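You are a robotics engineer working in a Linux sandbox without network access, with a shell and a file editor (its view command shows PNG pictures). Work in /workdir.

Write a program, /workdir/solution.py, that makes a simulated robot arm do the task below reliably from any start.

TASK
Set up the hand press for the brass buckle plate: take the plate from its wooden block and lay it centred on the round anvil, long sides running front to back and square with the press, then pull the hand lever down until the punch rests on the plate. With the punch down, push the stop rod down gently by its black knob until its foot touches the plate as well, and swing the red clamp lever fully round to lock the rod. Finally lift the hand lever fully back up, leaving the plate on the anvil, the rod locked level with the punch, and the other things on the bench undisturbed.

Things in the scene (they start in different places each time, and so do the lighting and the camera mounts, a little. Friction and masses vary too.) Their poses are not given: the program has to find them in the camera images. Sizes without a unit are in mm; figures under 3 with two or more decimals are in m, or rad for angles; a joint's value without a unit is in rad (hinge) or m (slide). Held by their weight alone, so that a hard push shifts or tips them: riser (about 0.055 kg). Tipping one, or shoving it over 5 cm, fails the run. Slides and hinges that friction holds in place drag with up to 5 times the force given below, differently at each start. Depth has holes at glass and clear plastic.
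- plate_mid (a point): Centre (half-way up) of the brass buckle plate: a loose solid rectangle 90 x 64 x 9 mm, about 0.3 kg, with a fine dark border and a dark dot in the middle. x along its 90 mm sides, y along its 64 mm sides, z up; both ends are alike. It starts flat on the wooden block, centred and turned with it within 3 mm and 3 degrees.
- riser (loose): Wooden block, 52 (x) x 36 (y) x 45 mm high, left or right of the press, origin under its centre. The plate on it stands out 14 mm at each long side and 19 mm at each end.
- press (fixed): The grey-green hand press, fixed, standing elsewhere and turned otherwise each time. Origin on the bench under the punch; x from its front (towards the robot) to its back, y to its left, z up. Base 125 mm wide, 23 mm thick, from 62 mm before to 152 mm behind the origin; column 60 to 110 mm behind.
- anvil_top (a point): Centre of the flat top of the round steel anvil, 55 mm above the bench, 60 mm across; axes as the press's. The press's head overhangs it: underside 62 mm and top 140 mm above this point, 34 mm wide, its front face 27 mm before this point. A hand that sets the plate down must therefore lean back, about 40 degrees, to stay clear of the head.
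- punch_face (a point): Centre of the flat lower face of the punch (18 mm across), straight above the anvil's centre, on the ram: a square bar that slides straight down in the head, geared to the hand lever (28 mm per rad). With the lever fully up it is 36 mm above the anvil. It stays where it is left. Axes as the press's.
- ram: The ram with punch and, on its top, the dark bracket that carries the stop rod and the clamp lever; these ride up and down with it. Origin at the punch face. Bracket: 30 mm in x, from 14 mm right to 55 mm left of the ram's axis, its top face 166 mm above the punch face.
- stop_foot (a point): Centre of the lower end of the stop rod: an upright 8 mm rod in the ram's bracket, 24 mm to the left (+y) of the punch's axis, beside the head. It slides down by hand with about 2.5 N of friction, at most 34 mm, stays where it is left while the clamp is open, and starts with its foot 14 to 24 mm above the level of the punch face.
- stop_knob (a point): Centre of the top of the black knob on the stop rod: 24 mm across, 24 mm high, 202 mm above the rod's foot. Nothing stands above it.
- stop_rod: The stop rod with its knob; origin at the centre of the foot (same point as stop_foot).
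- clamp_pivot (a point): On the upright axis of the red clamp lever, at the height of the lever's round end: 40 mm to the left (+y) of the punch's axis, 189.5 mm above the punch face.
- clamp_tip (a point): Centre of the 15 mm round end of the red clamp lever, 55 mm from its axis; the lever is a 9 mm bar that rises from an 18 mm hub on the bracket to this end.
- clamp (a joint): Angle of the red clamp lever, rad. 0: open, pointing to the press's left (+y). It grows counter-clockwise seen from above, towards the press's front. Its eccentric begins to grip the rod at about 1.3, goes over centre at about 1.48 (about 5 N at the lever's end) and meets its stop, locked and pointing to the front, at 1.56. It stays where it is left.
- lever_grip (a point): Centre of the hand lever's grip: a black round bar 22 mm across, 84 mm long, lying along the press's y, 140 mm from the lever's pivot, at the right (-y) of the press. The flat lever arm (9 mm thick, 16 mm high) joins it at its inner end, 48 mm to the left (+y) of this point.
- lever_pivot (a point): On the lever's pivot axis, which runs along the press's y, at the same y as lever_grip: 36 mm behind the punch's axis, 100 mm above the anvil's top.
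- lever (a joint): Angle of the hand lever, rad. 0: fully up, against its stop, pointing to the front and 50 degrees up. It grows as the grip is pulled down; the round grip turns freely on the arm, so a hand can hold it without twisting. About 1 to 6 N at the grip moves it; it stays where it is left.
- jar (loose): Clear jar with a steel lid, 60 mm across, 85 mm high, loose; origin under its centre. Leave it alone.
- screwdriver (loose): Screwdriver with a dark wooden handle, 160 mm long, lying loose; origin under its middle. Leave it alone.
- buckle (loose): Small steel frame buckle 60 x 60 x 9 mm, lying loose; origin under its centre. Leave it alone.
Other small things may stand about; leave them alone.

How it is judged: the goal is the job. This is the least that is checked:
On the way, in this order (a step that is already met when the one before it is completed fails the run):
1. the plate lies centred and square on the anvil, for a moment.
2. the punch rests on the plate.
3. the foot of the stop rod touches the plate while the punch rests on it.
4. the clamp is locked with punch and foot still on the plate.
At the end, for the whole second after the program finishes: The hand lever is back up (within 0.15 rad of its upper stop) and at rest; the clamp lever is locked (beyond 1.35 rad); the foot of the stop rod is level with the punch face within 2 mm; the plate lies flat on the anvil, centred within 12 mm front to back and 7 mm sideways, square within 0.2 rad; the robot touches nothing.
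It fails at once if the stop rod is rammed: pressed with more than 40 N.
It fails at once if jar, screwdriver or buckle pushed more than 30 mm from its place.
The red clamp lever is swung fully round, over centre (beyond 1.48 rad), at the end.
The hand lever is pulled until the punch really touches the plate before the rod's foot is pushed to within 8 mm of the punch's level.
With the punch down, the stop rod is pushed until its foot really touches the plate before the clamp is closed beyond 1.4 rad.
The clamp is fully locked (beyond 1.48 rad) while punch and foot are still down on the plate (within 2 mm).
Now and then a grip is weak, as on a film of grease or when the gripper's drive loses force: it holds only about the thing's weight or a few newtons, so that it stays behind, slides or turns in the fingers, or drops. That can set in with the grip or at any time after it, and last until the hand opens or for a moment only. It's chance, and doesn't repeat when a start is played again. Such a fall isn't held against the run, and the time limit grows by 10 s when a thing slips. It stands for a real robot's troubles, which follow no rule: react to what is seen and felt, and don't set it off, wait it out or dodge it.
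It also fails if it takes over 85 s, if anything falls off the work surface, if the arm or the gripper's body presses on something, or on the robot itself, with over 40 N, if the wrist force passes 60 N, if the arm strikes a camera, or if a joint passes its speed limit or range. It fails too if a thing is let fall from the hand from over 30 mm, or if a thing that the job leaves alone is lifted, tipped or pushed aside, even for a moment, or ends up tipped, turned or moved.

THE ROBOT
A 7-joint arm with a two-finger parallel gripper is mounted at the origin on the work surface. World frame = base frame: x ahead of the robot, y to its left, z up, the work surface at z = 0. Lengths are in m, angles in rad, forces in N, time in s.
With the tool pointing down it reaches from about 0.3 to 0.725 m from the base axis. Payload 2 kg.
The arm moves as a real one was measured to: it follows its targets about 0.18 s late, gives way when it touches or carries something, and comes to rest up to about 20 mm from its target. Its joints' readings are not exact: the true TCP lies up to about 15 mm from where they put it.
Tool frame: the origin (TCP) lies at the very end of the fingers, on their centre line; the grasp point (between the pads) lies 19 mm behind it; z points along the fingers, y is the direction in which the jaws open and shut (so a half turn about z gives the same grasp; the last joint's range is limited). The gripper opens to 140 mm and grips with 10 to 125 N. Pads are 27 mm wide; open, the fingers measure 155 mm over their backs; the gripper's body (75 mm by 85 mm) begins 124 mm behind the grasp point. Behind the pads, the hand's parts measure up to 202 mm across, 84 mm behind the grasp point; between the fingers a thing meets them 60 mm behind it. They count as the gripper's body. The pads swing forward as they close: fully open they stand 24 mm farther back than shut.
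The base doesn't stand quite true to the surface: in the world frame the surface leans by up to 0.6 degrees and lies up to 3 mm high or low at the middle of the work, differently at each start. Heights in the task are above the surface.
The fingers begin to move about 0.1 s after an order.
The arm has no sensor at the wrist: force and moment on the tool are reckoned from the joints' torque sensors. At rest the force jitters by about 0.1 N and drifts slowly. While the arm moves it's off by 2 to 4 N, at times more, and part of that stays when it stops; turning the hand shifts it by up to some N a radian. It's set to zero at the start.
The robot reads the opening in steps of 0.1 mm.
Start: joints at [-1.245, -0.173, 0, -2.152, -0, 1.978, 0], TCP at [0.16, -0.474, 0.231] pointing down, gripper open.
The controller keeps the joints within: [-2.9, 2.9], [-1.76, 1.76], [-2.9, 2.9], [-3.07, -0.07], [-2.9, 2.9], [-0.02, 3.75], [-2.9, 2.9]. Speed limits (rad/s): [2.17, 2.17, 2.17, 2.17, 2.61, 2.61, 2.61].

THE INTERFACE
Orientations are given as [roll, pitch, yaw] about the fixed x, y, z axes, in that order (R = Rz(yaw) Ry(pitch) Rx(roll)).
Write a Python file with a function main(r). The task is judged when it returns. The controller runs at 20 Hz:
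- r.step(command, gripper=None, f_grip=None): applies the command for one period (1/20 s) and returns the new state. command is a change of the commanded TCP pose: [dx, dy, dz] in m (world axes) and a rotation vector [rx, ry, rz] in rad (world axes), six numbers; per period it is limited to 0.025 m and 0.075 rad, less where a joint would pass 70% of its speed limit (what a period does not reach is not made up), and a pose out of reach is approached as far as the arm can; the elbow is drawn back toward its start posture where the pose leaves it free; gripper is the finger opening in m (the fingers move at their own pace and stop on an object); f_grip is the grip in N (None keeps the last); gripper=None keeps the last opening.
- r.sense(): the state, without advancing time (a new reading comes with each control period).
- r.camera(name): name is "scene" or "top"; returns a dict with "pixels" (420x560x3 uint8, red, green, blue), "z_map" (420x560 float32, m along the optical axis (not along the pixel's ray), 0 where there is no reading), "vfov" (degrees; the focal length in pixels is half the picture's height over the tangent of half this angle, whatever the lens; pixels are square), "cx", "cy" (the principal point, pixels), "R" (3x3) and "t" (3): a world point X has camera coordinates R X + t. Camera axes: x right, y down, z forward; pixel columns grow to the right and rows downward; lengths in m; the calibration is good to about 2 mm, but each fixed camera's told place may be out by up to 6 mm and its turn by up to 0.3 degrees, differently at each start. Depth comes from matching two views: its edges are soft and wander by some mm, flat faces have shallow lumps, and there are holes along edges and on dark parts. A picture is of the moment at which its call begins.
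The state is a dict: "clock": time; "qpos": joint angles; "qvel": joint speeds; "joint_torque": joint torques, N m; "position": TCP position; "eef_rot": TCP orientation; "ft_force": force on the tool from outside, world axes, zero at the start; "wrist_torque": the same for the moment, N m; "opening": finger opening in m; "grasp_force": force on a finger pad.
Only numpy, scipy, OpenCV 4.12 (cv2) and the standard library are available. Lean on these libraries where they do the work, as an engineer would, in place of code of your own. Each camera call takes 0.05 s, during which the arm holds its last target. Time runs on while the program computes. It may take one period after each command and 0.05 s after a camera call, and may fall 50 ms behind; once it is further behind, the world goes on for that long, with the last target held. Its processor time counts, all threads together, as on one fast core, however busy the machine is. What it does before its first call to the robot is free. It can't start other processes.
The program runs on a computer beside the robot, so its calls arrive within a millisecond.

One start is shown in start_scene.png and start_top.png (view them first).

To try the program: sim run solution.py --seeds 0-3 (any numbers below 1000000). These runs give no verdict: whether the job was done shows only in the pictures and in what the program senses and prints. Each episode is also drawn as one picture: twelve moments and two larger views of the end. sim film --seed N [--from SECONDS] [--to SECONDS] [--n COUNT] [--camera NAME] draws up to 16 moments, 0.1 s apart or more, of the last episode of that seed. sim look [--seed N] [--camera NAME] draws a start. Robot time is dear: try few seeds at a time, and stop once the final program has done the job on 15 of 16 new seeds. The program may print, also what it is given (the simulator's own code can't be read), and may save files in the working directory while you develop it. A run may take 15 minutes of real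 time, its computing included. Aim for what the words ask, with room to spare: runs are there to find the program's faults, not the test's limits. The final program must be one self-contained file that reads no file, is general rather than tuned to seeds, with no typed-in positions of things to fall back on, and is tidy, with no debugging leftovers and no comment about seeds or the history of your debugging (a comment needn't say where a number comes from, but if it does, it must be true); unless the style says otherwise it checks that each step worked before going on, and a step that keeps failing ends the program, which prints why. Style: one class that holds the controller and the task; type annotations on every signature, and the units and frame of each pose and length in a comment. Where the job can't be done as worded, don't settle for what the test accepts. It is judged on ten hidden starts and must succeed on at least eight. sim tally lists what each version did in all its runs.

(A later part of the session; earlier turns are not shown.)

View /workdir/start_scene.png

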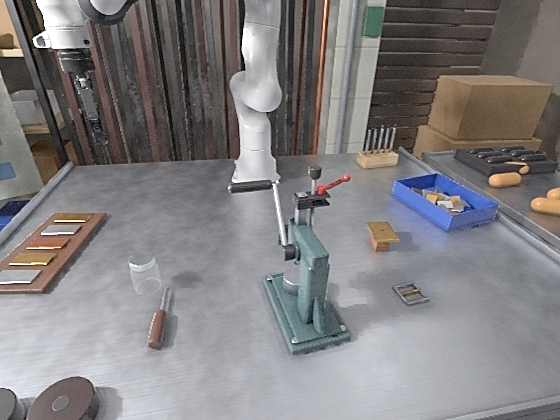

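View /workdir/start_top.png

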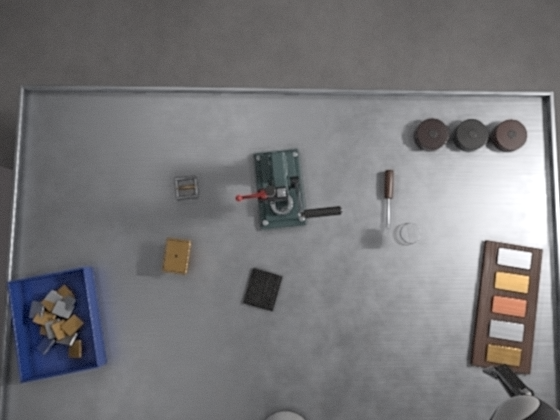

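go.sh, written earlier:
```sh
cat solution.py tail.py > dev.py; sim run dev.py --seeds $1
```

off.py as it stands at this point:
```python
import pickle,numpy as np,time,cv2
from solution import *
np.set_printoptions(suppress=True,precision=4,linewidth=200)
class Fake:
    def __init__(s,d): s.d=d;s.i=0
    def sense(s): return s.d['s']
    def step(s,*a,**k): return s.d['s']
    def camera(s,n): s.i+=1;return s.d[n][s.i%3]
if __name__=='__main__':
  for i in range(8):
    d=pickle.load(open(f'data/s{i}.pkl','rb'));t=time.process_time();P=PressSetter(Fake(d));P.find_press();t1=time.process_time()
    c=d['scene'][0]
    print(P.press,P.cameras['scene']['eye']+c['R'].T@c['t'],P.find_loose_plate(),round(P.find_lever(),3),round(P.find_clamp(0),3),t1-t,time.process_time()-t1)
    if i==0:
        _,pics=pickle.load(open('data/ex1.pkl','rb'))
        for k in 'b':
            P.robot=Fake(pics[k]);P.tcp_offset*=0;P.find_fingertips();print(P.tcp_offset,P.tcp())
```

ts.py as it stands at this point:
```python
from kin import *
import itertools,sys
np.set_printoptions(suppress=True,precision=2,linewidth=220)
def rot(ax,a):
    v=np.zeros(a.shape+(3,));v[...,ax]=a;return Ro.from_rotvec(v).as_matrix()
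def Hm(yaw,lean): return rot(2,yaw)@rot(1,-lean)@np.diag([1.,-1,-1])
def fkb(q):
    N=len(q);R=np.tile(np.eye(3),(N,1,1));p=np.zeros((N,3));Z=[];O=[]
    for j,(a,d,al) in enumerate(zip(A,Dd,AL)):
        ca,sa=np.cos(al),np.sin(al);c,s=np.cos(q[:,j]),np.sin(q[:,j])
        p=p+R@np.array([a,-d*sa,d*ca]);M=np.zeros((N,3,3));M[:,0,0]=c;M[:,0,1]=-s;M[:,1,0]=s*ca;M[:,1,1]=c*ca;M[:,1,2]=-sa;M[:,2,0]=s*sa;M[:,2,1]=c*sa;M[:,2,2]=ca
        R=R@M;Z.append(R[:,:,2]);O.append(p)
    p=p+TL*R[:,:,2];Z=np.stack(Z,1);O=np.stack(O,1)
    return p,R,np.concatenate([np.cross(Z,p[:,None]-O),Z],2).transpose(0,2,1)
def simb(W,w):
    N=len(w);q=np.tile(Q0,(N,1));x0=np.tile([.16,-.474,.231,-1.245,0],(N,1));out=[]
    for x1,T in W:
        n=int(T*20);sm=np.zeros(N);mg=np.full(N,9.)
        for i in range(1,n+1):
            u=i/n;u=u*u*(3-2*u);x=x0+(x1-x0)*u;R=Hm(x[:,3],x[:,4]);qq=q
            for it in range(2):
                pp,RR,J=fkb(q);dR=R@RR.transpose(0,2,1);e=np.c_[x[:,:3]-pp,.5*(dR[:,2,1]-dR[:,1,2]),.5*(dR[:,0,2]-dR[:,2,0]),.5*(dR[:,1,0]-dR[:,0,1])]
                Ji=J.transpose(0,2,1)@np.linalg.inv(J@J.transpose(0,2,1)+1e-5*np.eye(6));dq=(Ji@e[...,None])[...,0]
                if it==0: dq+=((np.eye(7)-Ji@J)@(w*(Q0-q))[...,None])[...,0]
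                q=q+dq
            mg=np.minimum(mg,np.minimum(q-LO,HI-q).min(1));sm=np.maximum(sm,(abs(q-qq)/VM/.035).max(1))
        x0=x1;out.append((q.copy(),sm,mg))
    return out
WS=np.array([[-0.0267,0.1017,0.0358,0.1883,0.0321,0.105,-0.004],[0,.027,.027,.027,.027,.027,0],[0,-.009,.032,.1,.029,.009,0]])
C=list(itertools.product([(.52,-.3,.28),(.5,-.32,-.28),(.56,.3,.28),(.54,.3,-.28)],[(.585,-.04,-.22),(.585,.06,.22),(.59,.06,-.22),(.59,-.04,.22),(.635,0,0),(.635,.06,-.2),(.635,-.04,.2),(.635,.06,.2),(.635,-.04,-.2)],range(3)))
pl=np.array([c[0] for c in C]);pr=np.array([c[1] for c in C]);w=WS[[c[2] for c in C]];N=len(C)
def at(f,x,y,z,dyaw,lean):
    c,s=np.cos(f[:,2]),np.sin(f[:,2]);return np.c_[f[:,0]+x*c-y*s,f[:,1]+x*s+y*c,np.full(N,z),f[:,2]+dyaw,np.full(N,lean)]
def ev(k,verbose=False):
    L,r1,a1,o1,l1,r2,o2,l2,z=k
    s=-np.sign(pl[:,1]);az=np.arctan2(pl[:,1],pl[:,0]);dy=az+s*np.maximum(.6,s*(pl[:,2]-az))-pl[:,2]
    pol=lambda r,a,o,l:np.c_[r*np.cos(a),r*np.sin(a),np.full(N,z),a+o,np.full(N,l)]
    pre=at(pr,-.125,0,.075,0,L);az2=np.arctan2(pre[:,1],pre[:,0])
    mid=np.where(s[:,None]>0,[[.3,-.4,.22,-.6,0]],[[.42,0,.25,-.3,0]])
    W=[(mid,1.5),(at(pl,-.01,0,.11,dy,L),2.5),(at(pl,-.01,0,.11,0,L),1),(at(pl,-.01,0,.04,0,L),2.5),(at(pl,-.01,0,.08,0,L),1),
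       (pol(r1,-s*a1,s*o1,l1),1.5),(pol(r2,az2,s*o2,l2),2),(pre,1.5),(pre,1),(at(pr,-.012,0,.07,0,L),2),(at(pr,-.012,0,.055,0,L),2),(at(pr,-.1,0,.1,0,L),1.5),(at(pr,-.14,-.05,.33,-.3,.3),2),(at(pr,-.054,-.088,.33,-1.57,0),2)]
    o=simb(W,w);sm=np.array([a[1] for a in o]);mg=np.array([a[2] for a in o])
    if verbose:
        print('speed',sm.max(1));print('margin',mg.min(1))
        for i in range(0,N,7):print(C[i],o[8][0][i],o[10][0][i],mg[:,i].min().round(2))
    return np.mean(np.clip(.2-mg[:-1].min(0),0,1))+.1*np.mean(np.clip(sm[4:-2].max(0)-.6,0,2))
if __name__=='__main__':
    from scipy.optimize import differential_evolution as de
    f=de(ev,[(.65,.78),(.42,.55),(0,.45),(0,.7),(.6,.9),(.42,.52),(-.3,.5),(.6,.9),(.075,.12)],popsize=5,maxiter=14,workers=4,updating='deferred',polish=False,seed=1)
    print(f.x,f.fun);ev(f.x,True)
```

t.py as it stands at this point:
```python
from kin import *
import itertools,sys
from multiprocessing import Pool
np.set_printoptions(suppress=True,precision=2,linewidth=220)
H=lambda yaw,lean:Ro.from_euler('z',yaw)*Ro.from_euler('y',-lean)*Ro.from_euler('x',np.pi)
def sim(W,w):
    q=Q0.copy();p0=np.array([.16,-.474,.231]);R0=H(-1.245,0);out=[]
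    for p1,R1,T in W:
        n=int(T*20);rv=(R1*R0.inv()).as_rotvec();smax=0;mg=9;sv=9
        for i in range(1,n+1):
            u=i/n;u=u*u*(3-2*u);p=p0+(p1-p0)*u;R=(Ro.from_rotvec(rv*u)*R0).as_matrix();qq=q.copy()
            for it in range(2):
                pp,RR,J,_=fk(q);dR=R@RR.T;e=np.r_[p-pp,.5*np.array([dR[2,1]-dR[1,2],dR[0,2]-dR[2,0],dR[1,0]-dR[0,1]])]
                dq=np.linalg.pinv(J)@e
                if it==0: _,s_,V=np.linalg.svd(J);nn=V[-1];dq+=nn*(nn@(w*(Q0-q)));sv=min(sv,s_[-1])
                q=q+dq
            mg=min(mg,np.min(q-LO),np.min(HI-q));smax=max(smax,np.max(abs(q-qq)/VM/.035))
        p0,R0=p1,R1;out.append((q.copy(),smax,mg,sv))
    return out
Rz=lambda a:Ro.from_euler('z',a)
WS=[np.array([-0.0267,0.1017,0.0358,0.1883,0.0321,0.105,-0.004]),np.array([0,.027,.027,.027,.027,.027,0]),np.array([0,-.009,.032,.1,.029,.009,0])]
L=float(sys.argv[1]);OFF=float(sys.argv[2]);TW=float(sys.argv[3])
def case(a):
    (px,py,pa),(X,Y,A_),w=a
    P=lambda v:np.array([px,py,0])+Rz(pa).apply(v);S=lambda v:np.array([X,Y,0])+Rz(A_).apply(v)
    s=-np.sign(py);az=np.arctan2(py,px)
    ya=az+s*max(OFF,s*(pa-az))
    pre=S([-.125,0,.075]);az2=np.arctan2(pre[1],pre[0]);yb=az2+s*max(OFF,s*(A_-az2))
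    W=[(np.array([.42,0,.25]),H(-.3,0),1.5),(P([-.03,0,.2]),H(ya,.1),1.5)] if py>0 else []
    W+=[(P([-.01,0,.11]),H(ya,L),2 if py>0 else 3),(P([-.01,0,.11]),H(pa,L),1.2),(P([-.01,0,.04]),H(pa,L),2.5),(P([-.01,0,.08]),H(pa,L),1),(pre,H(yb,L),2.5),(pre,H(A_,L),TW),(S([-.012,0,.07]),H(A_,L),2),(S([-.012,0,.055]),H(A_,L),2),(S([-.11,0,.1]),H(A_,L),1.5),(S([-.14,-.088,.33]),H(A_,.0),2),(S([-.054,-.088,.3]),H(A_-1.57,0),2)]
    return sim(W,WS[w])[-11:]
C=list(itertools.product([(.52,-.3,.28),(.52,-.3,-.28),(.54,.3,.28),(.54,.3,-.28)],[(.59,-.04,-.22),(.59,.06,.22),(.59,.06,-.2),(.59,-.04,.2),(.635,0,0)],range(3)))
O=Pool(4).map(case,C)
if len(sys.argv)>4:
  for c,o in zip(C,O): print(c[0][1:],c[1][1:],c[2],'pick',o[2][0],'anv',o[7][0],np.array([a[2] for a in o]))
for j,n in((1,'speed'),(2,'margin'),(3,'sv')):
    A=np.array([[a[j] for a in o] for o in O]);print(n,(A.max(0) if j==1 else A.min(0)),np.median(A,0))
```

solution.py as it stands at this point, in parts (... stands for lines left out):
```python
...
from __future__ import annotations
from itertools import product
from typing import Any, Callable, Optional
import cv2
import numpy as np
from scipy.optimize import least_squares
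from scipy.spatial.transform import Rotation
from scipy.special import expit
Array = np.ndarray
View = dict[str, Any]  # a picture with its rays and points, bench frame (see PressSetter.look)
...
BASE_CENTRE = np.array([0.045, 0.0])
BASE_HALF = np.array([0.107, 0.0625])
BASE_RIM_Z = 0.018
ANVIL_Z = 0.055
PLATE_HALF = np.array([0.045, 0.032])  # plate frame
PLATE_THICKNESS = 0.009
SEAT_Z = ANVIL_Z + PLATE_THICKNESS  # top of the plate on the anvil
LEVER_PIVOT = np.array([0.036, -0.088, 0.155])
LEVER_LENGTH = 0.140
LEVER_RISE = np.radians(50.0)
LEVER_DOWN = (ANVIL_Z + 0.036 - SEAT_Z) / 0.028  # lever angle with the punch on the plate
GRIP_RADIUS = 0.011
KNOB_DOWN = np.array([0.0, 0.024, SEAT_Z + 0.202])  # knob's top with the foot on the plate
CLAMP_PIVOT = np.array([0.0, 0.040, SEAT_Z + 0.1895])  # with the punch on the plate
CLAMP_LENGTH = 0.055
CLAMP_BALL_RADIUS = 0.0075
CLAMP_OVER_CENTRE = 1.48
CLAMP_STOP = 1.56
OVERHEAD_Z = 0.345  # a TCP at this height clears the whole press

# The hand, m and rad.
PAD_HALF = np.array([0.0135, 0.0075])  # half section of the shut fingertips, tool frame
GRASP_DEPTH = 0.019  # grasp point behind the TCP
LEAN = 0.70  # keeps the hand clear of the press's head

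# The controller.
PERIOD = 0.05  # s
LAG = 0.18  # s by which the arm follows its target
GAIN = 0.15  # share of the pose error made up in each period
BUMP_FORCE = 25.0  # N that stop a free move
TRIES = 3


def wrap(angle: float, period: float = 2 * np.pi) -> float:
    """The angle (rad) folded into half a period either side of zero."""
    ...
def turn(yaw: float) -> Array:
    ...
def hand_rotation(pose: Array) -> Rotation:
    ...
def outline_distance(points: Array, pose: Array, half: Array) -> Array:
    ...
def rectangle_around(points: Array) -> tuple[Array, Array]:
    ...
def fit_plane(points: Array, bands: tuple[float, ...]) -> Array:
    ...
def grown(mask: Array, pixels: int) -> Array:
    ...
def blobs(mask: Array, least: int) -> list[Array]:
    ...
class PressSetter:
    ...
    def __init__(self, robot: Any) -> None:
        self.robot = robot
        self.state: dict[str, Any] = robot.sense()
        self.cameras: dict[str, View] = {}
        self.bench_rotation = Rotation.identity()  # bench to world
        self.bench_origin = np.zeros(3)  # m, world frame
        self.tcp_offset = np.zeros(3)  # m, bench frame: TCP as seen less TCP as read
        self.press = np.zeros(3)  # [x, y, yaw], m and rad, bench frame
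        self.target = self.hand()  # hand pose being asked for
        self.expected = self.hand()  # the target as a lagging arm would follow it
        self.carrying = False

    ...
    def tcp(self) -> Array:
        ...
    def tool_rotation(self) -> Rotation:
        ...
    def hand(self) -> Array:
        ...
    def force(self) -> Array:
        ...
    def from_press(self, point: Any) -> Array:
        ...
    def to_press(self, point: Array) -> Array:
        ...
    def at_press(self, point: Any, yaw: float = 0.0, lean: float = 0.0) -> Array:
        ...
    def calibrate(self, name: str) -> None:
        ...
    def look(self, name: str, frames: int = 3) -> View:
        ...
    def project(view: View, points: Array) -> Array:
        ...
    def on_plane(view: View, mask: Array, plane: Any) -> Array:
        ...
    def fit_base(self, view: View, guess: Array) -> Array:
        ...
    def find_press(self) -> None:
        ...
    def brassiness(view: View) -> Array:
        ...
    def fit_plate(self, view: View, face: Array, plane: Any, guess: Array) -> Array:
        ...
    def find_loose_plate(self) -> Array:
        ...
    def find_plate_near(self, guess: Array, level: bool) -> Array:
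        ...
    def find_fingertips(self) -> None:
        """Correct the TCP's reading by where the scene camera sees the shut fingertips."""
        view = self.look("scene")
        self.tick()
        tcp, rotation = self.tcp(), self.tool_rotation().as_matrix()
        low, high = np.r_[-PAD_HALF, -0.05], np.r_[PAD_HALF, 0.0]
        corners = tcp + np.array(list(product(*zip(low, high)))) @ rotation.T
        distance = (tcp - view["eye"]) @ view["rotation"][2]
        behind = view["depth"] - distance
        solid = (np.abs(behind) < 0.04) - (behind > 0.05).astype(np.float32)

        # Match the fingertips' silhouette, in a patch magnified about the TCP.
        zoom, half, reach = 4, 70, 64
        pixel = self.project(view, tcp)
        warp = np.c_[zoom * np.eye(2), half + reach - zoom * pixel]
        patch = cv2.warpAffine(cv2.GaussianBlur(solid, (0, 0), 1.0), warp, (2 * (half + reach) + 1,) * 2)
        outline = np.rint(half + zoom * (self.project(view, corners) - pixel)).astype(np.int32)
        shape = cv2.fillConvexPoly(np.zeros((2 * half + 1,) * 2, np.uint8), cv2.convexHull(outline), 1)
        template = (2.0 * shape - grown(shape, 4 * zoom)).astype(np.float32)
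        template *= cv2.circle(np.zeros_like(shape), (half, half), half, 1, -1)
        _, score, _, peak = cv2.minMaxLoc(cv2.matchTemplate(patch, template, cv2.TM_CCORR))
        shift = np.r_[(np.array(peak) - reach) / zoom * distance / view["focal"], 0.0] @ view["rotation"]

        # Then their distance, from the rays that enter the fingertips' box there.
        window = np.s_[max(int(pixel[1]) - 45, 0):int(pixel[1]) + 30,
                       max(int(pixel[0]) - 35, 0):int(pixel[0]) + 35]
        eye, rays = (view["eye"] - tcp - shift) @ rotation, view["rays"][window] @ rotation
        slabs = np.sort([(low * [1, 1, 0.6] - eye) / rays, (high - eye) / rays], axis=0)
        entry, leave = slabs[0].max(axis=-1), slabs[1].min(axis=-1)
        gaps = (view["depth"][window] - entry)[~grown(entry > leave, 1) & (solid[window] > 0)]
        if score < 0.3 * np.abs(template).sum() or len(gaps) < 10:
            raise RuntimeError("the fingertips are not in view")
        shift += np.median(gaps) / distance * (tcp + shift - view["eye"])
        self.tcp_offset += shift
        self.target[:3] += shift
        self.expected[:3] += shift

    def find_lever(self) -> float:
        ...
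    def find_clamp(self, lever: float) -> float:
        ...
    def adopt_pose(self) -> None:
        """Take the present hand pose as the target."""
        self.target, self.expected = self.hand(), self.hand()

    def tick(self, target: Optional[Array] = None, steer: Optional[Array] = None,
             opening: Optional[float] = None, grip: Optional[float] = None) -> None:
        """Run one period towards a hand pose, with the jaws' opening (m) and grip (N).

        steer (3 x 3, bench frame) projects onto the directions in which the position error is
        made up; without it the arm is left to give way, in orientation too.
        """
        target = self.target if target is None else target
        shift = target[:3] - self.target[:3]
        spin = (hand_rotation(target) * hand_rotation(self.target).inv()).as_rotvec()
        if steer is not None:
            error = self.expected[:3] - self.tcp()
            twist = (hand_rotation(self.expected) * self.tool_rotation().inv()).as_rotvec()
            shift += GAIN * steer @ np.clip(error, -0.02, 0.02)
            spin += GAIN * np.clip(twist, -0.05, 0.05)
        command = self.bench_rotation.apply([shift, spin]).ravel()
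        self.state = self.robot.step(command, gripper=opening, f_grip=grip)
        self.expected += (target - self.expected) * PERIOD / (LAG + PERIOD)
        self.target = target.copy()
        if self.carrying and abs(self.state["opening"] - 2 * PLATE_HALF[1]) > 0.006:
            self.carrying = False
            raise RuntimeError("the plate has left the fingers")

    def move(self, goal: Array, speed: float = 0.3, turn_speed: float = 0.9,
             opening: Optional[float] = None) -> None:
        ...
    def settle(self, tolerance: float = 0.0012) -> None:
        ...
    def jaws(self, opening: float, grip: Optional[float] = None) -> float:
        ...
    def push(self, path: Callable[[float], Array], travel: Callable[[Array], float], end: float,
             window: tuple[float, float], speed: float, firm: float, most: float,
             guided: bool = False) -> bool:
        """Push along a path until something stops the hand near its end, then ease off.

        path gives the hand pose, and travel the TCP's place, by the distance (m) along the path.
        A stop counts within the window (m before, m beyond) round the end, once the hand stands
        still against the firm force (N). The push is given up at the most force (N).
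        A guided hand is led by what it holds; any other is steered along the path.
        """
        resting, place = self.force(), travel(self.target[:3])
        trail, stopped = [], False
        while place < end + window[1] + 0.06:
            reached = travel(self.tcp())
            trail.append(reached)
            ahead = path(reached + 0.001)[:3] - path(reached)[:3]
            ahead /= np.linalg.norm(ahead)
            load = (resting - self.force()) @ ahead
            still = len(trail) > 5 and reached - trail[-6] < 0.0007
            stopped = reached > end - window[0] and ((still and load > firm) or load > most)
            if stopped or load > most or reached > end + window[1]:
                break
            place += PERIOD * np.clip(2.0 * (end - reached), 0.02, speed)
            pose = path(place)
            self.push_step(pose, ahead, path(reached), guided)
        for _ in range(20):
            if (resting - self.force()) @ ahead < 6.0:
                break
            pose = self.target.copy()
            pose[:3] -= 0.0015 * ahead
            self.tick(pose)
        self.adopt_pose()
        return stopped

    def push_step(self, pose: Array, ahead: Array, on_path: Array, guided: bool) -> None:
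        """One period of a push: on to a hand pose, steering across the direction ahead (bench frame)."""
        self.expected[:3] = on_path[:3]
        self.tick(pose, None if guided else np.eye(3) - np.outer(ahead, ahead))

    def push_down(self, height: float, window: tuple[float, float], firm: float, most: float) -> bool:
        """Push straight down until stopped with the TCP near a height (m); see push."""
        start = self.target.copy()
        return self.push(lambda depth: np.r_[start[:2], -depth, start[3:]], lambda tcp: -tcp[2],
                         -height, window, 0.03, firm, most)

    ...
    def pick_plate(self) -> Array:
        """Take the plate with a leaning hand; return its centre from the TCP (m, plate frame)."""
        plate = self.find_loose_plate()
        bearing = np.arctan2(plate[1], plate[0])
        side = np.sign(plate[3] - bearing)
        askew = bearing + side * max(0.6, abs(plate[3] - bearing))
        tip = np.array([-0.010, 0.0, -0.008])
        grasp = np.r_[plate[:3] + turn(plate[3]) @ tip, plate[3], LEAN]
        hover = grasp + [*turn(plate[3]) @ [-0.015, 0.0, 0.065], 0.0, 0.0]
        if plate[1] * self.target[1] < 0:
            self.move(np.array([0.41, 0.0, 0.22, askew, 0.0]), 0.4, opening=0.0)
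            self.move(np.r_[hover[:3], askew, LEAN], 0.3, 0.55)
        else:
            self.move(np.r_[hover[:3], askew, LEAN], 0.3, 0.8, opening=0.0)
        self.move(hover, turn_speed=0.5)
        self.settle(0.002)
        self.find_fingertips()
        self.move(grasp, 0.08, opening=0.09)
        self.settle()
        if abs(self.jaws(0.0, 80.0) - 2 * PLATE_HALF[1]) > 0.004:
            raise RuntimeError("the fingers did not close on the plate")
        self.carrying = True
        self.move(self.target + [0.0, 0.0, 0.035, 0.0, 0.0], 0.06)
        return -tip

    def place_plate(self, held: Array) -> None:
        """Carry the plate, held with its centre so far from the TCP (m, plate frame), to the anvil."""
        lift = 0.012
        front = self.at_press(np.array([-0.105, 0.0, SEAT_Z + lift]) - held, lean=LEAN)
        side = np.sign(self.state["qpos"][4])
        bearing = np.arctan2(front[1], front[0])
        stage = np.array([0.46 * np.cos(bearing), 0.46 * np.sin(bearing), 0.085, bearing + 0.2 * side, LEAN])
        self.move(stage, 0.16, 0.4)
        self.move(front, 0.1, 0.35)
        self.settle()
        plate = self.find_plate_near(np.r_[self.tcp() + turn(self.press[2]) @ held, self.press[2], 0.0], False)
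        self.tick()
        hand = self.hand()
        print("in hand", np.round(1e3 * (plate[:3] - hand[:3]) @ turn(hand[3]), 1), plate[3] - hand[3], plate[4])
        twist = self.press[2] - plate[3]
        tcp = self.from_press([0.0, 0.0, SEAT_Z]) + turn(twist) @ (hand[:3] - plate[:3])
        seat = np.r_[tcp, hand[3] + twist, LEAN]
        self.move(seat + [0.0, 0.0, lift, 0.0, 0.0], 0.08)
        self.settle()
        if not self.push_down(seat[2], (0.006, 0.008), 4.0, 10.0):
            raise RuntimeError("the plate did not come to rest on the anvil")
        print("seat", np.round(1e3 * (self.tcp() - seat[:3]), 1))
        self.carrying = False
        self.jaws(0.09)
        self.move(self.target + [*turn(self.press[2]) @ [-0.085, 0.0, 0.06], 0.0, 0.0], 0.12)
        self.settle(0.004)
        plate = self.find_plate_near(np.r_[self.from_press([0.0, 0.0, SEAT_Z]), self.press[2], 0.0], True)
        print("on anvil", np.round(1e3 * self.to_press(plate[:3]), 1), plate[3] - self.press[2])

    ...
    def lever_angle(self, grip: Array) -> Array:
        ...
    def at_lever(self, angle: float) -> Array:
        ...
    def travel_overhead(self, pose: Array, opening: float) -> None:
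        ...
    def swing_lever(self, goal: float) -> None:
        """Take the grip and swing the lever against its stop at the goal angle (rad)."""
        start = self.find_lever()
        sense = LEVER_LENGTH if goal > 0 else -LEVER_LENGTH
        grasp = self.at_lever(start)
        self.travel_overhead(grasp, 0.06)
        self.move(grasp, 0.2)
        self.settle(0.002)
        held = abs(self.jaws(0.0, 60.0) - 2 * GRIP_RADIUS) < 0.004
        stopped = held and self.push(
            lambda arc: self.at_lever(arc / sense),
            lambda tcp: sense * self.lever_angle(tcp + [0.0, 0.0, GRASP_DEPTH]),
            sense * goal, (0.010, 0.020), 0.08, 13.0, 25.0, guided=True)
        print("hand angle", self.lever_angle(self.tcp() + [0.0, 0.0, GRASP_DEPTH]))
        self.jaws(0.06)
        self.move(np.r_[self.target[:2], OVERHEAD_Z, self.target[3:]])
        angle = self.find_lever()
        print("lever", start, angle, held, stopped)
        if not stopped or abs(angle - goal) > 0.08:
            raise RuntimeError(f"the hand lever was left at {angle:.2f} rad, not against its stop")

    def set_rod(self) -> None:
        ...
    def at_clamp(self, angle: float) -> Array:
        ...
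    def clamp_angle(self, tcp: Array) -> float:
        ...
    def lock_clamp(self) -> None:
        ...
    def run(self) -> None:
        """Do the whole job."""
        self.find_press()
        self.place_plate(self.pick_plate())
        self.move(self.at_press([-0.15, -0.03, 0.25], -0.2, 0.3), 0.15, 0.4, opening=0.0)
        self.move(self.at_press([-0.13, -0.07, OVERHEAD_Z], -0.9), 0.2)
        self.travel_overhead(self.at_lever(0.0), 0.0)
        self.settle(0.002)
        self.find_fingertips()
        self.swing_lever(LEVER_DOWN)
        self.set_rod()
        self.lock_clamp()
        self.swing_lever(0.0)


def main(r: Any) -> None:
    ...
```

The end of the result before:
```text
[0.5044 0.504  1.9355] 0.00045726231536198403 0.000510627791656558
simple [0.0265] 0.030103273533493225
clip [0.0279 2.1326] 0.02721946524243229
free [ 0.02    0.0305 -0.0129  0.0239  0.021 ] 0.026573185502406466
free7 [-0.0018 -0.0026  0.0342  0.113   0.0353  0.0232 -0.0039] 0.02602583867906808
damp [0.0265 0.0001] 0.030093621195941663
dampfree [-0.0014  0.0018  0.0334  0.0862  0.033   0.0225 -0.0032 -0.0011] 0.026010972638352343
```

```bash
cd /workdir; cat > t.py <<'E'
import pickle,numpy as np
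from scipy.optimize import nnls
log,_=pickle.load(open('data/ex1.pkl','rb'));log=log[:-45]
c=np.diff([s['cp'] for s in log],axis=0);p=np.diff([s['position'] for s in log],axis=0)
A=np.stack([np.r_[np.zeros((k,3)),c[:len(c)-k]].ravel() for k in range(12)],1)
w=nnls(np.r_[A,.01*np.diff(np.eye(12),2,axis=0),np.ones((1,12))],np.r_[p.ravel(),np.zeros(10),1])[0];print(w.round(2),(1-np.cumsum(w)).round(2),(1-np.cumsum(w)).sum())
E
python3 t.py
python3 - <<'E'
s=open('ts.py').read()
s=s.replace("WS=np.array([[-0.0267,0.1017,0.0358,0.1883,0.0321,0.105,-0.004],[0,.027,.027,.027,.027,.027,0],[0,-.009,.032,.1,.029,.009,0]])","WS=np.array([[0,.025,.025,.025,.025,.025,0],[0,0,.033,.09,.03,.022,0]])").replace(",range(3)))",",range(2)))")
s=s.replace("(.54,.3,-.28)]","(.48,.29,-.33),(.49,.29,.28)]")
a=s.index("def ev");
s=s[:a]+'''def ev(k,verbose=False):
    L,r2,o2,l2,T2,T3,T4,rv,ov=k;z=.085
    s=-np.sign(pl[:,1]);az=np.arctan2(pl[:,1],pl[:,0]);dy=az+s*np.maximum(.6,s*(pl[:,2]-az))-pl[:,2]
    pol=lambda r,a,o,l:np.c_[r*np.cos(a),r*np.sin(a),np.full(N,z),a+o,np.full(N,l)]
    pre=at(pr,-.115,0,.068,0,L);az2=np.arctan2(pre[:,1],pre[:,0])
    mid=np.where(s[:,None]>0,[[.3,-.4,.22,-.6,0]],[[rv,-.1,.38,-.3,0]])
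    mid2=np.where(s[:,None]>0,mid,at(pl,0,0,.33,dy,0))
    W=[(mid,1.8),(mid2,1.3),(at(pl,-.025,0,.11,dy,L),2),(at(pl,-.025,0,.11,0,L),1),(at(pl,-.01,0,.045,0,L),2.5),(at(pl,-.01,0,.08,0,L),1),
       (pol(r2,az2,s*o2,l2),T2),(pre,T3),(pre,T4),(at(pr,-.012,0,.068,0,L),2),(at(pr,-.012,0,.055,0,L),2),(at(pr,-.095,0,.115,0,L),1.5),(at(pr,-.14,0,.25,s*ov,.2),1.5),(at(pr,-.13,-.05,.345,0,0),1),(at(pr,-.054,-.088,.345,-1.57,0),2)]
    o=simb(W,w);sm=np.array([a[1] for a in o]);mg=np.array([a[2] for a in o])
    if verbose:
        print('speed',sm.max(1));print('margin',mg.min(1));print('margin20',np.percentile(mg,20,axis=1))
        for i in np.argsort(mg.min(0))[:verbose]:print(C[i],o[4][0][i],o[8][0][i],o[10][0][i],mg[:,i].min().round(2),mg[:,i].argmin())
    return np.mean(np.clip(.2-mg.min(0),0,.6))+.1*np.mean(np.clip(sm[4:-2].max(0)-.6,0,2))+.1*np.mean(o[8][0][:,5]>3.3)
if __name__=='__main__':
    for a in sys.argv[1:]: print(a,ev(eval(a),6))
'''
open('ts.py','w').write(s)
E
export OMP_NUM_THREADS=1; python3 ts.py .7,.46,.2,.7,2.5,1.3,1,.55,.3  .7,.44,.2,.7,2.5,2,1,.58,.3 .7,.46,0,.7,3.5,1.5,1,.58,.3 .65,.44,0.1,.65,3,2,1,.58,.3 .7,.43,0.3,.6,2.5,2.5,1,.58,.3
```

```text
[0.   0.07 0.14 0.21 0.23 0.2  0.12 0.04 0.   0.   0.   0.  ] [ 1.    0.93  0.79  0.58  0.35  0.16  0.04 -0.   -0.   -0.   -0.   -0.  ] 3.849733464673302
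speed [   0.54    0.49    0.96    0.66    0.25    0.24    0.37    1.45    0.42    0.95    0.34    7.96    6.73    1.06 2326.99]
margin [   0.87    0.9     0.38    0.28    0.1     0.1    -0.08   -0.54   -0.53   -0.73   -0.52   -0.83   -0.76   -1.21 -186.74]
margin20 [ 0.87  0.9   0.45  0.47  0.49  0.52  0.19 -0.12 -0.06  0.1   0.22  0.2   0.15  0.6   1.05]
((0.48, 0.29, -0.33), (0.635, 0, 0), 1) [ 0.65  0.15  0.16 -2.45 -1.31  2.47  2.26] [ 0.88 -0.09 -0.94 -2.56 -2.94  3.07  2.85] [-0.66  0.27  0.55 -2.26 -2.58  3.09  2.39] -186.74 14
((0.49, 0.29, 0.28), (0.59, -0.04, 0.22), 0) [-1.22 -0.56  1.81 -2.79 -0.44  3.65  0.99] [-0.99  0.05  0.34 -2.92 -1.05  3.72  0.23] [-0.77  0.24  0.38 -2.69 -0.74  3.61  0.13] -155.06 14
((0.5, -0.32, -0.28), (0.635, 0, 0), 1) [-0.47  0.13 -0.08 -2.45  2.15  2.92 -2.37] [-0.81 -0.08  0.86 -2.56  2.97  3.07 -2.89] [ 0.68  0.27 -0.58 -2.27  2.56  3.08 -2.37] -38.08 14
((0.49, 0.29, 0.28), (0.635, 0, 0), 1) [ 0.25  0.08  0.26 -2.52 -2.27  2.92  2.45] [ 0.76 -0.07 -0.8  -2.56 -2.99  3.07  2.92] [-0.7   0.27  0.59 -2.27 -2.55  3.08  2.36] -34.77 14
((0.49, 0.29, 0.28), (0.635, 0.06, 0.2), 0) [-1.22 -0.56  1.81 -2.79 -0.44  3.65  0.99] [-0.76  0.05  0.64 -2.94 -0.35  3.68  0.04] [-0.29  0.27  0.29 -2.64 -0.17  3.58 -0.05] -31.7 14
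((0.49, 0.29, 0.28), (0.635, -0.04, 0.2), 0) [-1.22 -0.56  1.81 -2.79 -0.44  3.65  0.99] [-1.04  0.12  0.51 -2.82 -0.91  3.65  0.21] [-0.79  0.32  0.48 -2.58 -0.58  3.53  0.04] -27.5 14
.7,.46,.2,.7,2.5,1.3,1,.55,.3 0.34536157304344905
speed [   0.63    0.47    0.96    0.61    0.24    0.24    0.37    0.95    0.38    3.29    0.34    4.27   10.29    1.06 1417.59]
margin [   0.88    0.9     0.39    0.27    0.1     0.1    -0.14   -0.16   -0.06   -0.73   -0.53   -0.82   -0.72   -1.33 -119.93]
margin20 [ 0.88  0.9   0.45  0.47  0.49  0.52  0.12 -0.    0.11  0.17  0.31  0.22  0.16  0.6   1.05]
((0.56, 0.3, 0.28), (0.635, 0, 0), 1) [ 0.21  0.23  0.24 -2.32 -2.19  2.97  2.29] [ 0.85 -0.08 -0.9  -2.56 -2.95  3.07  2.87] [-0.67  0.27  0.56 -2.26 -2.57  3.09  2.38] -119.93 14
((0.49, 0.29, 0.28), (0.59, -0.04, 0.22), 0) [-1.21 -0.57  1.8  -2.79 -0.45  3.65  1.01] [-0.87  0.05  0.22 -2.91 -1.05  3.73  0.23] [-0.73  0.24  0.34 -2.69 -0.76  3.61  0.15] -54.98 14
((0.49, 0.29, 0.28), (0.635, 0.06, 0.2), 0) [-1.21 -0.57  1.8  -2.79 -0.45  3.65  1.01] [-0.6   0.04  0.49 -2.94 -0.37  3.68  0.06] [-0.25  0.26  0.25 -2.63 -0.2   3.58 -0.02] -22.95 14
((0.49, 0.29, 0.28), (0.635, -0.04, 0.2), 0) [-1.21 -0.57  1.8  -2.79 -0.45  3.65  1.01] [-0.91  0.11  0.37 -2.82 -0.93  3.66  0.23] [-0.76  0.32  0.44 -2.57 -0.62  3.54  0.08] -12.21 14
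((0.49, 0.29, 0.28), (0.635, 0, 0), 1) [ 0.27  0.08  0.24 -2.52 -2.27  2.93  2.45] [ 0.96 -0.1  -1.04 -2.57 -2.89  3.07  2.78] [-0.62  0.27  0.52 -2.26 -2.61  3.09  2.43] -9.02 14
((0.56, 0.3, 0.28), (0.635, 0, 0), 0) [ 0.15  0.23  0.29 -2.33 -2.19  2.96  2.27] [ 0.96 -0.1  -1.03 -2.57 -2.9   3.07  2.79] [-0.46  0.25  0.38 -2.24 -2.73  3.11  2.6 ] -6.21 14
.7,.44,.2,.7,2.5,2,1,.58,.3 0.24290840040568795
speed [  0.63   0.47   0.96   0.61   0.24   0.24   0.41   1.82   0.36   2.04   0.28   0.67  19.04   1.06 731.88]
margin [  0.88   0.9    0.39   0.27   0.1    0.1   -0.09  -0.09  -0.08  -0.03   0.04   0.08  -0.76  -1.35 -70.08]
margin20 [0.88 0.9  0.45 0.47 0.49 0.52 0.18 0.17 0.25 0.25 0.33 0.23 0.2  0.6  1.05]
((0.49, 0.29, 0.28), (0.59, -0.04, 0.22), 0) [-1.21 -0.57  1.8  -2.79 -0.45  3.65  1.01] [-0.76  0.05  0.11 -2.91 -1.06  3.73  0.24] [-0.7   0.24  0.3  -2.68 -0.77  3.62  0.17] -70.08 14
((0.49, 0.29, 0.28), (0.635, 0.06, 0.2), 0) [-1.21 -0.57  1.8  -2.79 -0.45  3.65  1.01] [-0.43  0.04  0.31 -2.94 -0.38  3.69  0.08] [-0.21  0.26  0.21 -2.63 -0.23  3.58  0.01] -38.69 14
((0.49, 0.29, 0.28), (0.635, -0.04, -0.2), 0) [-1.21 -0.57  1.8  -2.79 -0.45  3.65  1.01] [-0.29  0.06  0.52 -2.92  0.57  3.7  -0.18] [ 0.13  0.26 -0.02 -2.62  0.44  3.59 -0.17] -13.81 14
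((0.49, 0.29, 0.28), (0.635, -0.04, 0.2), 0) [-1.21 -0.57  1.8  -2.79 -0.45  3.65  1.01] [-0.76  0.11  0.22 -2.81 -0.95  3.68  0.26] [-0.71  0.31  0.39 -2.57 -0.66  3.54  0.12] -11.57 14
((0.49, 0.29, 0.28), (0.635, 0.06, -0.2), 0) [-1.21 -0.57  1.8  -2.79 -0.45  3.65  1.01] [ 0.03  0.17  0.58 -2.74  1.14  3.77 -0.44] [ 0.57  0.32 -0.16 -2.5   0.93  3.57 -0.36] -1.68 14
((0.49, 0.29, 0.28), (0.585, -0.04, -0.22), 0) [-1.21 -0.57  1.8  -2.79 -0.45  3.65  1.01] [-0.42 -0.05  0.71 -3.07  0.54  3.73 -0.04] [ 0.04  0.19  0.1  -2.76  0.49  3.67 -0.17] -1.17 14
.7,.46,0,.7,3.5,1.5,1,.58,.3 0.15252610957839297
speed [  0.63   0.47   0.85   0.4    0.57   0.26   0.35   1.46   0.34   1.53   0.25   1.42   5.18   1.06 631.94]
margin [  0.88   0.9    0.42   0.38   0.18   0.19  -0.12  -0.12  -0.01  -0.     0.17   0.13  -0.54  -1.21 -97.29]
margin20 [0.88 0.9  0.47 0.47 0.47 0.57 0.16 0.17 0.28 0.28 0.48 0.27 0.22 0.61 1.05]
((0.49, 0.29, 0.28), (0.635, 0.06, 0.2), 0) [-1.22 -0.52  1.75 -2.75 -0.63  3.57  1.11] [-0.35 -0.    0.21 -2.91 -0.5   3.57  0.19] [-0.21  0.23  0.2  -2.6  -0.29  3.48  0.07] -97.29 14
((0.49, 0.29, 0.28), (0.635, -0.04, 0.2), 0) [-1.22 -0.52  1.75 -2.75 -0.63  3.57  1.11] [-0.63  0.09  0.09 -2.75 -1.14  3.6   0.47] [-0.75  0.3   0.42 -2.51 -0.84  3.44  0.29] -3.24 14
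((0.49, 0.29, 0.28), (0.59, -0.04, 0.22), 0) [-1.22 -0.52  1.75 -2.75 -0.63  3.57  1.11] [-0.58  0.02 -0.06 -2.86 -1.21  3.65  0.42] [-0.66  0.21  0.25 -2.62 -0.97  3.53  0.38] -2.49 14
((0.49, 0.29, 0.28), (0.585, -0.04, -0.22), 0) [-1.22 -0.52  1.75 -2.75 -0.63  3.57  1.11] [-0.77 -0.21  0.96 -3.07  0.25  3.56  0.2 ] [-0.14  0.16  0.3  -2.72  0.67  3.58 -0.34] -0.12 7
((0.49, 0.29, 0.28), (0.635, -0.04, -0.2), 0) [-1.22 -0.52  1.75 -2.75 -0.63  3.57  1.11] [-1.35 -0.14  1.48 -2.93  0.22  3.54  0.14] [-2.26 -0.38  2.11 -2.57 -0.62  3.5   0.86] -0.12 6
((0.49, 0.29, 0.28), (0.635, 0, 0), 0) [-1.22 -0.52  1.75 -2.75 -0.63  3.57  1.11] [-0.41 -0.03  0.4  -2.95 -0.04  3.57  0.03] [-0.08  0.22  0.1  -2.62  0.08  3.49 -0.08] -0.12 7
.65,.44,0.1,.65,3,2,1,.58,.3 0.12540797830977551
speed [   0.63    0.47    0.96    0.61    0.24    0.24    0.43    1.06    0.36    2.1     0.34    6.09   13.11    1.06 1538.05]
margin [   0.88    0.9     0.39    0.27    0.1     0.1    -0.09   -0.12   -0.1    -0.79   -0.6    -0.82   -0.73   -1.34 -108.45]
margin20 [ 0.88  0.9   0.45  0.47  0.49  0.52  0.09 -0.02  0.07  0.15  0.23  0.2   0.15  0.6   1.05]
((0.49, 0.29, 0.28), (0.635, -0.04, 0.2), 0) [-1.21 -0.57  1.8  -2.79 -0.45  3.65  1.01] [-0.79  0.11  0.25 -2.81 -0.95  3.67  0.25] [-0.72  0.31  0.4  -2.57 -0.65  3.54  0.11] -108.45 14
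((0.5, -0.32, -0.28), (0.635, 0, 0), 0) [-0.47  0.13 -0.09 -2.45  2.15  2.92 -2.37] [-1.   -0.11  1.08 -2.57  2.87  3.06 -2.75] [ 0.42  0.25 -0.34 -2.23  2.76  3.12 -2.64] -77.2 14
((0.49, 0.29, 0.28), (0.59, -0.04, 0.22), 0) [-1.21 -0.57  1.8  -2.79 -0.45  3.65  1.01] [-0.72  0.05  0.08 -2.91 -1.06  3.74  0.24] [-0.68  0.24  0.29 -2.68 -0.78  3.62  0.18] -69.27 14
((0.48, 0.29, -0.33), (0.635, 0, 0), 1) [ 0.66  0.15  0.15 -2.45 -1.31  2.47  2.26] [ 0.89 -0.09 -0.95 -2.56 -2.93  3.07  2.84] [-0.66  0.27  0.55 -2.26 -2.58  3.09  2.4 ] -41.55 14
((0.56, 0.3, 0.28), (0.635, 0, 0), 1) [ 0.21  0.23  0.24 -2.32 -2.19  2.97  2.29] [ 0.73 -0.07 -0.77 -2.56 -3.    3.07  2.93] [-0.71  0.28  0.59 -2.27 -2.55  3.08  2.35] -37.59 14
((0.5, -0.32, -0.28), (0.635, 0, 0), 1) [-0.47  0.13 -0.08 -2.45  2.15  2.92 -2.37] [-0.81 -0.08  0.86 -2.56  2.97  3.07 -2.89] [ 0.68  0.27 -0.57 -2.27  2.56  3.08 -2.37] -24.69 14
.7,.43,0.3,.6,2.5,2.5,1,.58,.3 0.28267594638953963
```

```bash
cd /workdir; python3 - <<'E'
s=open('ts.py').read()
s=s.replace("L,r2,o2,l2,T2,T3,T4,rv,ov=k;z=.085","L,r2,o2,rl,ol,T2,T3,ov,lv=k;z=.085;l2=L;T4=1;rv=.58")
s=s.replace("np.maximum(.6,s*","np.maximum(ol,s*")
s=s.replace("mid2=np.where(s[:,None]>0,mid,at(pl,0,0,.33,dy,0))","far=pol(rl,az,0,0);far[:,2]=.3;far[:,3]=pl[:,2]+dy;mid2=np.where(s[:,None]>0,mid,far);far=far.copy();far[:,2]=.16;far[:,4]=L;far=np.where(s[:,None]>0,at(pl,-.025,0,.11,dy,L),far)")
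s=s.replace("(at(pl,-.025,0,.11,dy,L),2)","(far,2)").replace("s*ov,.2)","s*ov,lv)").replace("(at(pl,-.025,0,.11,0,L),1)","(at(pl,-.025,0,.11,0,L),1.3)")
s=s[:s.index("if __name__")]+'''if __name__=='__main__':
  if len(sys.argv)>1:
    for a in sys.argv[1:]: print(a,ev(eval(a),6))
  else:
    from scipy.optimize import differential_evolution as de
    f=de(ev,[(.6,.7),(.43,.5),(-.4,.2),(.56,.68),(.5,1),(2.5,4),(1,2),(-.3,.6),(0,.5)],popsize=5,maxiter=16,workers=4,updating='deferred',polish=False,seed=1)
    print(f.x,f.fun);ev(f.x,10)
'''
open('ts.py','w').write(s)
E
export OMP_NUM_THREADS=1; time python3 ts.py
```

```text
[ 0.61  0.46 -0.08  0.6   0.96  3.71  1.9   0.57  0.5 ] 0.003826097622029092
speed [0.63 0.56 0.8  0.47 0.22 0.26 0.52 0.56 0.27 0.66 0.24 0.59 0.64 0.97 0.74]
margin [0.88 0.9  0.59 0.39 0.39 0.5  0.22 0.25 0.26 0.26 0.51 0.22 0.17 0.31 1.05]
margin20 [0.88 0.9  0.61 0.46 0.46 0.55 0.27 0.26 0.28 0.28 0.53 0.25 0.21 0.35 1.06]
((0.52, -0.3, 0.28), (0.585, 0.06, 0.22), 1) [-0.76  0.19  0.06 -2.36  1.17  2.61 -2.  ] [-0.54 -0.26  0.8  -2.78  2.02  2.99 -1.9 ] [ 0.25  0.12 -0.02 -2.41  2.12  3.15 -2.11] 0.17 12
((0.5, -0.32, -0.28), (0.585, 0.06, 0.22), 1) [-0.5   0.14 -0.   -2.44  1.81  3.01 -2.  ] [-0.55 -0.27  0.81 -2.78  2.02  2.98 -1.89] [ 0.25  0.12 -0.02 -2.41  2.12  3.15 -2.11] 0.17 12
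((0.52, -0.3, 0.28), (0.585, 0.06, 0.22), 0) [-0.75  0.19  0.05 -2.36  1.17  2.61 -2.  ] [-0.7  -0.33  0.97 -2.8   1.98  2.91 -1.81] [ 0.18  0.13  0.05 -2.4   2.14  3.16 -2.13] 0.17 12
((0.5, -0.32, -0.28), (0.585, 0.06, 0.22), 0) [-0.51  0.14  0.   -2.44  1.81  3.01 -2.  ] [-0.71 -0.34  0.98 -2.8   1.97  2.91 -1.8 ] [ 0.18  0.13  0.05 -2.4   2.14  3.16 -2.13] 0.17 12
((0.56, 0.3, 0.28), (0.585, -0.04, -0.22), 1) [ 0.35  0.23  0.04 -2.32 -1.78  3.07  1.87] [ 0.49 -0.25 -0.68 -2.79 -1.97  2.97  1.92] [-0.13  0.11 -0.06 -2.43 -2.05  3.13  2.08] 0.18 12
((0.48, 0.29, -0.33), (0.585, -0.04, -0.22), 1) [ 0.69  0.13  0.07 -2.44 -1.16  2.55  2.09] [ 0.5  -0.25 -0.69 -2.79 -1.97  2.97  1.92] [-0.13  0.11 -0.06 -2.43 -2.05  3.13  2.08] 0.18 12
((0.49, 0.29, 0.28), (0.585, -0.04, -0.22), 1) [ 0.36  0.09  0.1  -2.5  -1.95  3.03  2.09] [ 0.52 -0.26 -0.71 -2.79 -1.97  2.97  1.91] [-0.13  0.11 -0.07 -2.43 -2.05  3.13  2.08] 0.18 12
((0.56, 0.3, 0.28), (0.585, -0.04, -0.22), 0) [ 0.29  0.23  0.1  -2.32 -1.78  3.06  1.86] [ 0.64 -0.29 -0.83 -2.8  -1.95  2.92  1.87] [-0.04  0.12 -0.15 -2.42 -2.07  3.14  2.1 ] 0.18 12
((0.48, 0.29, -0.33), (0.585, -0.04, -0.22), 0) [ 0.62  0.13  0.14 -2.44 -1.17  2.54  2.1 ] [ 0.66 -0.3  -0.86 -2.81 -1.94  2.91  1.86] [-0.03  0.12 -0.16 -2.42 -2.07  3.14  2.1 ] 0.18 12
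((0.49, 0.29, 0.28), (0.585, -0.04, -0.22), 0) [ 0.3   0.09  0.16 -2.5  -1.95  3.02  2.09] [ 0.68 -0.31 -0.88 -2.81 -1.94  2.91  1.85] [-0.03  0.12 -0.17 -2.42 -2.07  3.14  2.1 ] 0.18 12

real	5m29.225s
user	19m9.055s
sys	0m0.373s
```

```bash
cd /workdir; python3 - <<'E'
s=open('solution.py').read()
def rep(a,b):
    global s
    assert s.count(a)==1,(s.count(a),a); s=s.replace(a,b)
rep("LEAN = 0.70","LEAN = 0.61")
rep("LAG = 0.18  # s by which the arm follows its target\nGAIN = 0.15","UNDONE = np.array([1.0, 0.93, 0.79, 0.58, 0.35, 0.16, 0.04])  # share of a step still to come, by age\nGAIN = 0.2")
rep("        self.expected = self.hand()  # the target as a lagging arm would follow it\n","        self.sent = np.zeros((len(UNDONE), 6))  # latest commands first, m and rad, bench frame\n")
rep("        self.expected[:3] += shift\n","")
rep("self.target, self.expected = self.hand(), self.hand()","self.target = self.hand()")
a=s.index("        shift = target[:3] - self.target[:3]");b=s.index("        self.target = target.copy()")
s=s[:a]+'''        command = np.r_[target[:3] - self.target[:3],
                        (hand_rotation(target) * hand_rotation(self.target).inv()).as_rotvec()]
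        if steer is not None:
            error = np.r_[self.target[:3] - self.tcp(),
                          (hand_rotation(self.target) * self.tool_rotation().inv()).as_rotvec()]
            error -= UNDONE @ self.sent
            command += GAIN * np.r_[steer @ np.clip(error[:3], -0.02, 0.02), np.clip(error[3:], -0.05, 0.05)]
        self.state = self.robot.step(self.bench_rotation.apply(command.reshape(2, 3)).ravel(),
                                     gripper=opening, f_grip=grip)
        self.sent = np.vstack([command, self.sent[:-1]])
'''+s[b:]
rep('abs(self.state["opening"] - 2 * PLATE_HALF[1]) > 0.006','self.state["opening"] < 0.05')
rep('''            pose = path(place)
            self.push_step(pose, ahead, path(reached), guided)
''','''            pose = path(reached)
            pose[:3] += (place - reached) * ahead
            self.tick(pose, None if guided else np.eye(3) - np.outer(ahead, ahead))
''')
a=s.index("    def push_step");b=s.index("    def push_down");s=s[:a]+s[b:]
rep("max(0.6, abs(plate[3] - bearing))","max(0.9, abs(plate[3] - bearing))")
rep("[-0.010, 0.0, -0.008]","[-0.009, 0.0, -0.012]")
a=s.index("            self.move(np.array([0.41");b=s.index("        else:\n            self.move(np.r_[hover")
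s=s[:a]+'''            self.move(np.array([0.58, -0.1, 0.39, -0.3, 0.0]), 0.3, opening=0.0)
            out = 0.6 * np.array([np.cos(bearing), np.sin(bearing)])
            self.move(np.r_[out, 0.39, askew, 0.0], 0.3)
            self.move(np.r_[out, 0.16, askew, LEAN], 0.3, 0.4)
'''+s[b:]
rep("self.move(np.r_[hover[:3], askew, LEAN], 0.3, 0.8, opening=0.0)","self.move(np.r_[hover[:3], askew, LEAN], 0.3, 0.7, opening=0.0)")
rep("if abs(self.jaws(0.0, 80.0) - 2 * PLATE_HALF[1]) > 0.004:","if not 0.055 < self.jaws(0.0, 60.0) < 0.068:")
rep("bearing + 0.2 * side","bearing - 0.08 * side")
rep("self.move(stage, 0.16, 0.4)\n        self.move(front, 0.1, 0.35)","self.move(stage, 0.095, 0.4)\n        self.move(front, 0.05, 0.25)")
rep("held = abs(self.jaws(0.0, 60.0) - 2 * GRIP_RADIUS) < 0.004","held = 0.012 < self.jaws(0.0, 60.0) < 0.026")
a=s.index("        self.move(self.at_press([-0.15, -0.03");b=s.index("        self.travel_overhead(self.at_lever(0.0), 0.0)")
s=s[:a]+'''        self.move(self.at_press([-0.14, 0.0, 0.25], 0.55 * np.sign(self.state["qpos"][4]), 0.5), 0.12, 0.4, opening=0.0)
        self.move(self.at_press([-0.13, -0.05, OVERHEAD_Z]), 0.2, 0.6)
'''+s[b:]
open('solution.py','w').write(s)
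E
rm data/r_*; bash go.sh 0,5
```

```text
seed 0: ran (51.73 s, 0.07 s of it while the program computed)
  peaks (forces smoothed over 0.04 s; joint_speed as a share of its limit): {'wrist_N': 22.33, 'joint_speed': 0.62}
  printed:
    [0.0] find_press [ 0.624 -0.026 -0.212]
    [0.0] find_loose_plate [ 0.515 -0.288  0.052  0.186 -0.   ]
    [5.8] find_fingertips [ 0.2  7.9 -2.7]
    [9.3] pick_plate [ 0.009 -0.     0.012]
    [14.8] find_plate_near (array([-101.5,   -8. ,   78.2]), array([11.8, -7.6, 13.7]), -0.01, 0.016)
    in hand [11.9 -7.3 13.9] -0.01194582356353141 0.016392784527933777
    [17.8] push (np.True_, 'off-end mm 2.0')
    seat [ 3.2 -1.  -2. ]
    [19.9] find_plate_near (array([ 0.5, -0.8, 64. ]), array([ 94.3,  -4.1, -42.3]), -0.039, -0.0)
    on anvil [ 0.5 -0.8 64. ] -0.0392000246906446
    [19.9] place_plate [-1.13 -0.72  1.42 -2.7   1.59  2.79 -0.83]
    [25.0] find_fingertips [ 0.6  9.7 -1.8]
    [25.0] find_lever -0.009
    [31.3] push (np.True_, 'off-end mm -0.5')
    hand angle 0.9605355055225396
    [32.4] find_lever 0.967
    lever -0.00870010157376927 0.9670600903024751 True True
    [32.4] swing_lever [-0.23 -0.16  0.03 -1.89  0.    1.75  1.58]
    [35.2] find_fingertips [-1.1  7.1 -4. ]
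    [41.2] push (np.True_, 'off-end mm 0.2')
    rod [ 2.3  0.8 -0.2] True
    [41.6] set_rod [-0.04  0.21  0.02 -1.54  0.    1.74  1.77]
    [41.6] find_clamp 0.385
    [49.7] push (np.False_, 'off-end mm 7.3')
    [50.3] find_clamp 1.527
    clamp 0.3850625409610257 1.6928821252778485 1.5269280180639195 False
    [50.3] lock_clamp !! the clamp lever was left at 1.53 rad, not locked
    Stopped: the clamp lever was left at 1.53 rad, not locked.
    qmin [-1.64 -0.9  -0.22 -2.82 -0.03  1.54 -1.99] qmax [ 0.06  0.34  1.8  -1.26  2.04  3.18  1.77]
    file 624_-26
seed 5: ran (66.07 s, 0.22 s of it while the program computed)
  peaks (forces smoothed over 0.04 s; joint_speed as a share of its limit): {'wrist_N': 20.01, 'joint_speed': 0.63}
  printed:
    [0.0] find_press [ 0.63   0.037 -0.103]
    [0.0] find_loose_plate [ 0.478  0.289  0.054 -0.334 -0.   ]
    [7.5] find_fingertips [ -5.3  -8.7 -10.4]
    [11.2] pick_plate [ 0.009 -0.     0.012]
    [16.4] find_plate_near (array([-105.6,    6. ,   76.1]), array([ 7.8,  5.4, 11.8]), 0.016, 0.048)
    in hand [ 8.6  6.  12.8] 0.022240963859559787 0.04826198156411353
    [21.2] push (np.True_, 'off-end mm -1.9')
    seat [ 1.5 -1.   1.9]
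    [23.6] find_plate_near (array([ 0., -2., 64.]), array([ 93. ,   9.7, -48.3]), -0.068, -0.0)
    on anvil [ 0. -2. 64.] -0.06819214721890603
    [23.6] place_plate [-0.06 -0.19  0.02 -2.7  -1.28  3.09  1.36]
    [28.6] find_fingertips [ -1.9   3.8 -11. ]
    [28.6] find_lever -0.015
    [34.8] push (np.True_, 'off-end mm -2.0')
    hand angle 0.9497915822512518
    [35.9] find_lever 0.969
    lever -0.015369184586039308 0.9685360830560324 True True
    [35.9] swing_lever [-0.07 -0.12 -0.03 -1.85  0.02  1.74  1.56]
    [38.7] find_fingertips [ -4.4   2.8 -10.1]
    [44.9] push (np.True_, 'off-end mm 0.1')
    rod [ 2.5  0.8 -0.1] True
    [45.3] set_rod [ 0.06  0.25  0.02 -1.51  0.    1.73  1.76]
    [45.3] find_clamp 0.089
    [54.4] push (np.True_, 'off-end mm 5.1')
    [55.1] find_clamp 1.567
    clamp 0.08861509564422991 1.6534982957100128 1.5668155624488604 True
    [55.1] lock_clamp [ 0.12  0.12  0.04 -1.67 -0.01  1.76  0.31]
    [55.1] find_lever 0.972
    [63.9] push (np.True_, 'off-end mm 1.9')
    hand angle -0.013361545794420504
    [64.6] find_lever -0.017
    lever 0.9720706271891655 -0.016972293123012627 True True
    [64.6] swing_lever [-0.07  0.07 -0.02 -1.7   0.01  1.78  1.58]
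    qmin [-1.25 -0.51 -0.99 -2.82 -2.02  1.5  -0.  ] qmax [ 0.95  0.43  0.53 -1.21  0.08  3.19  2.07]
    file 630_37
seed 0 drawn, picture: /workdir/pics/film_13_0.png
seed 5 drawn, picture: /workdir/pics/film_13_5.png
2 run
```

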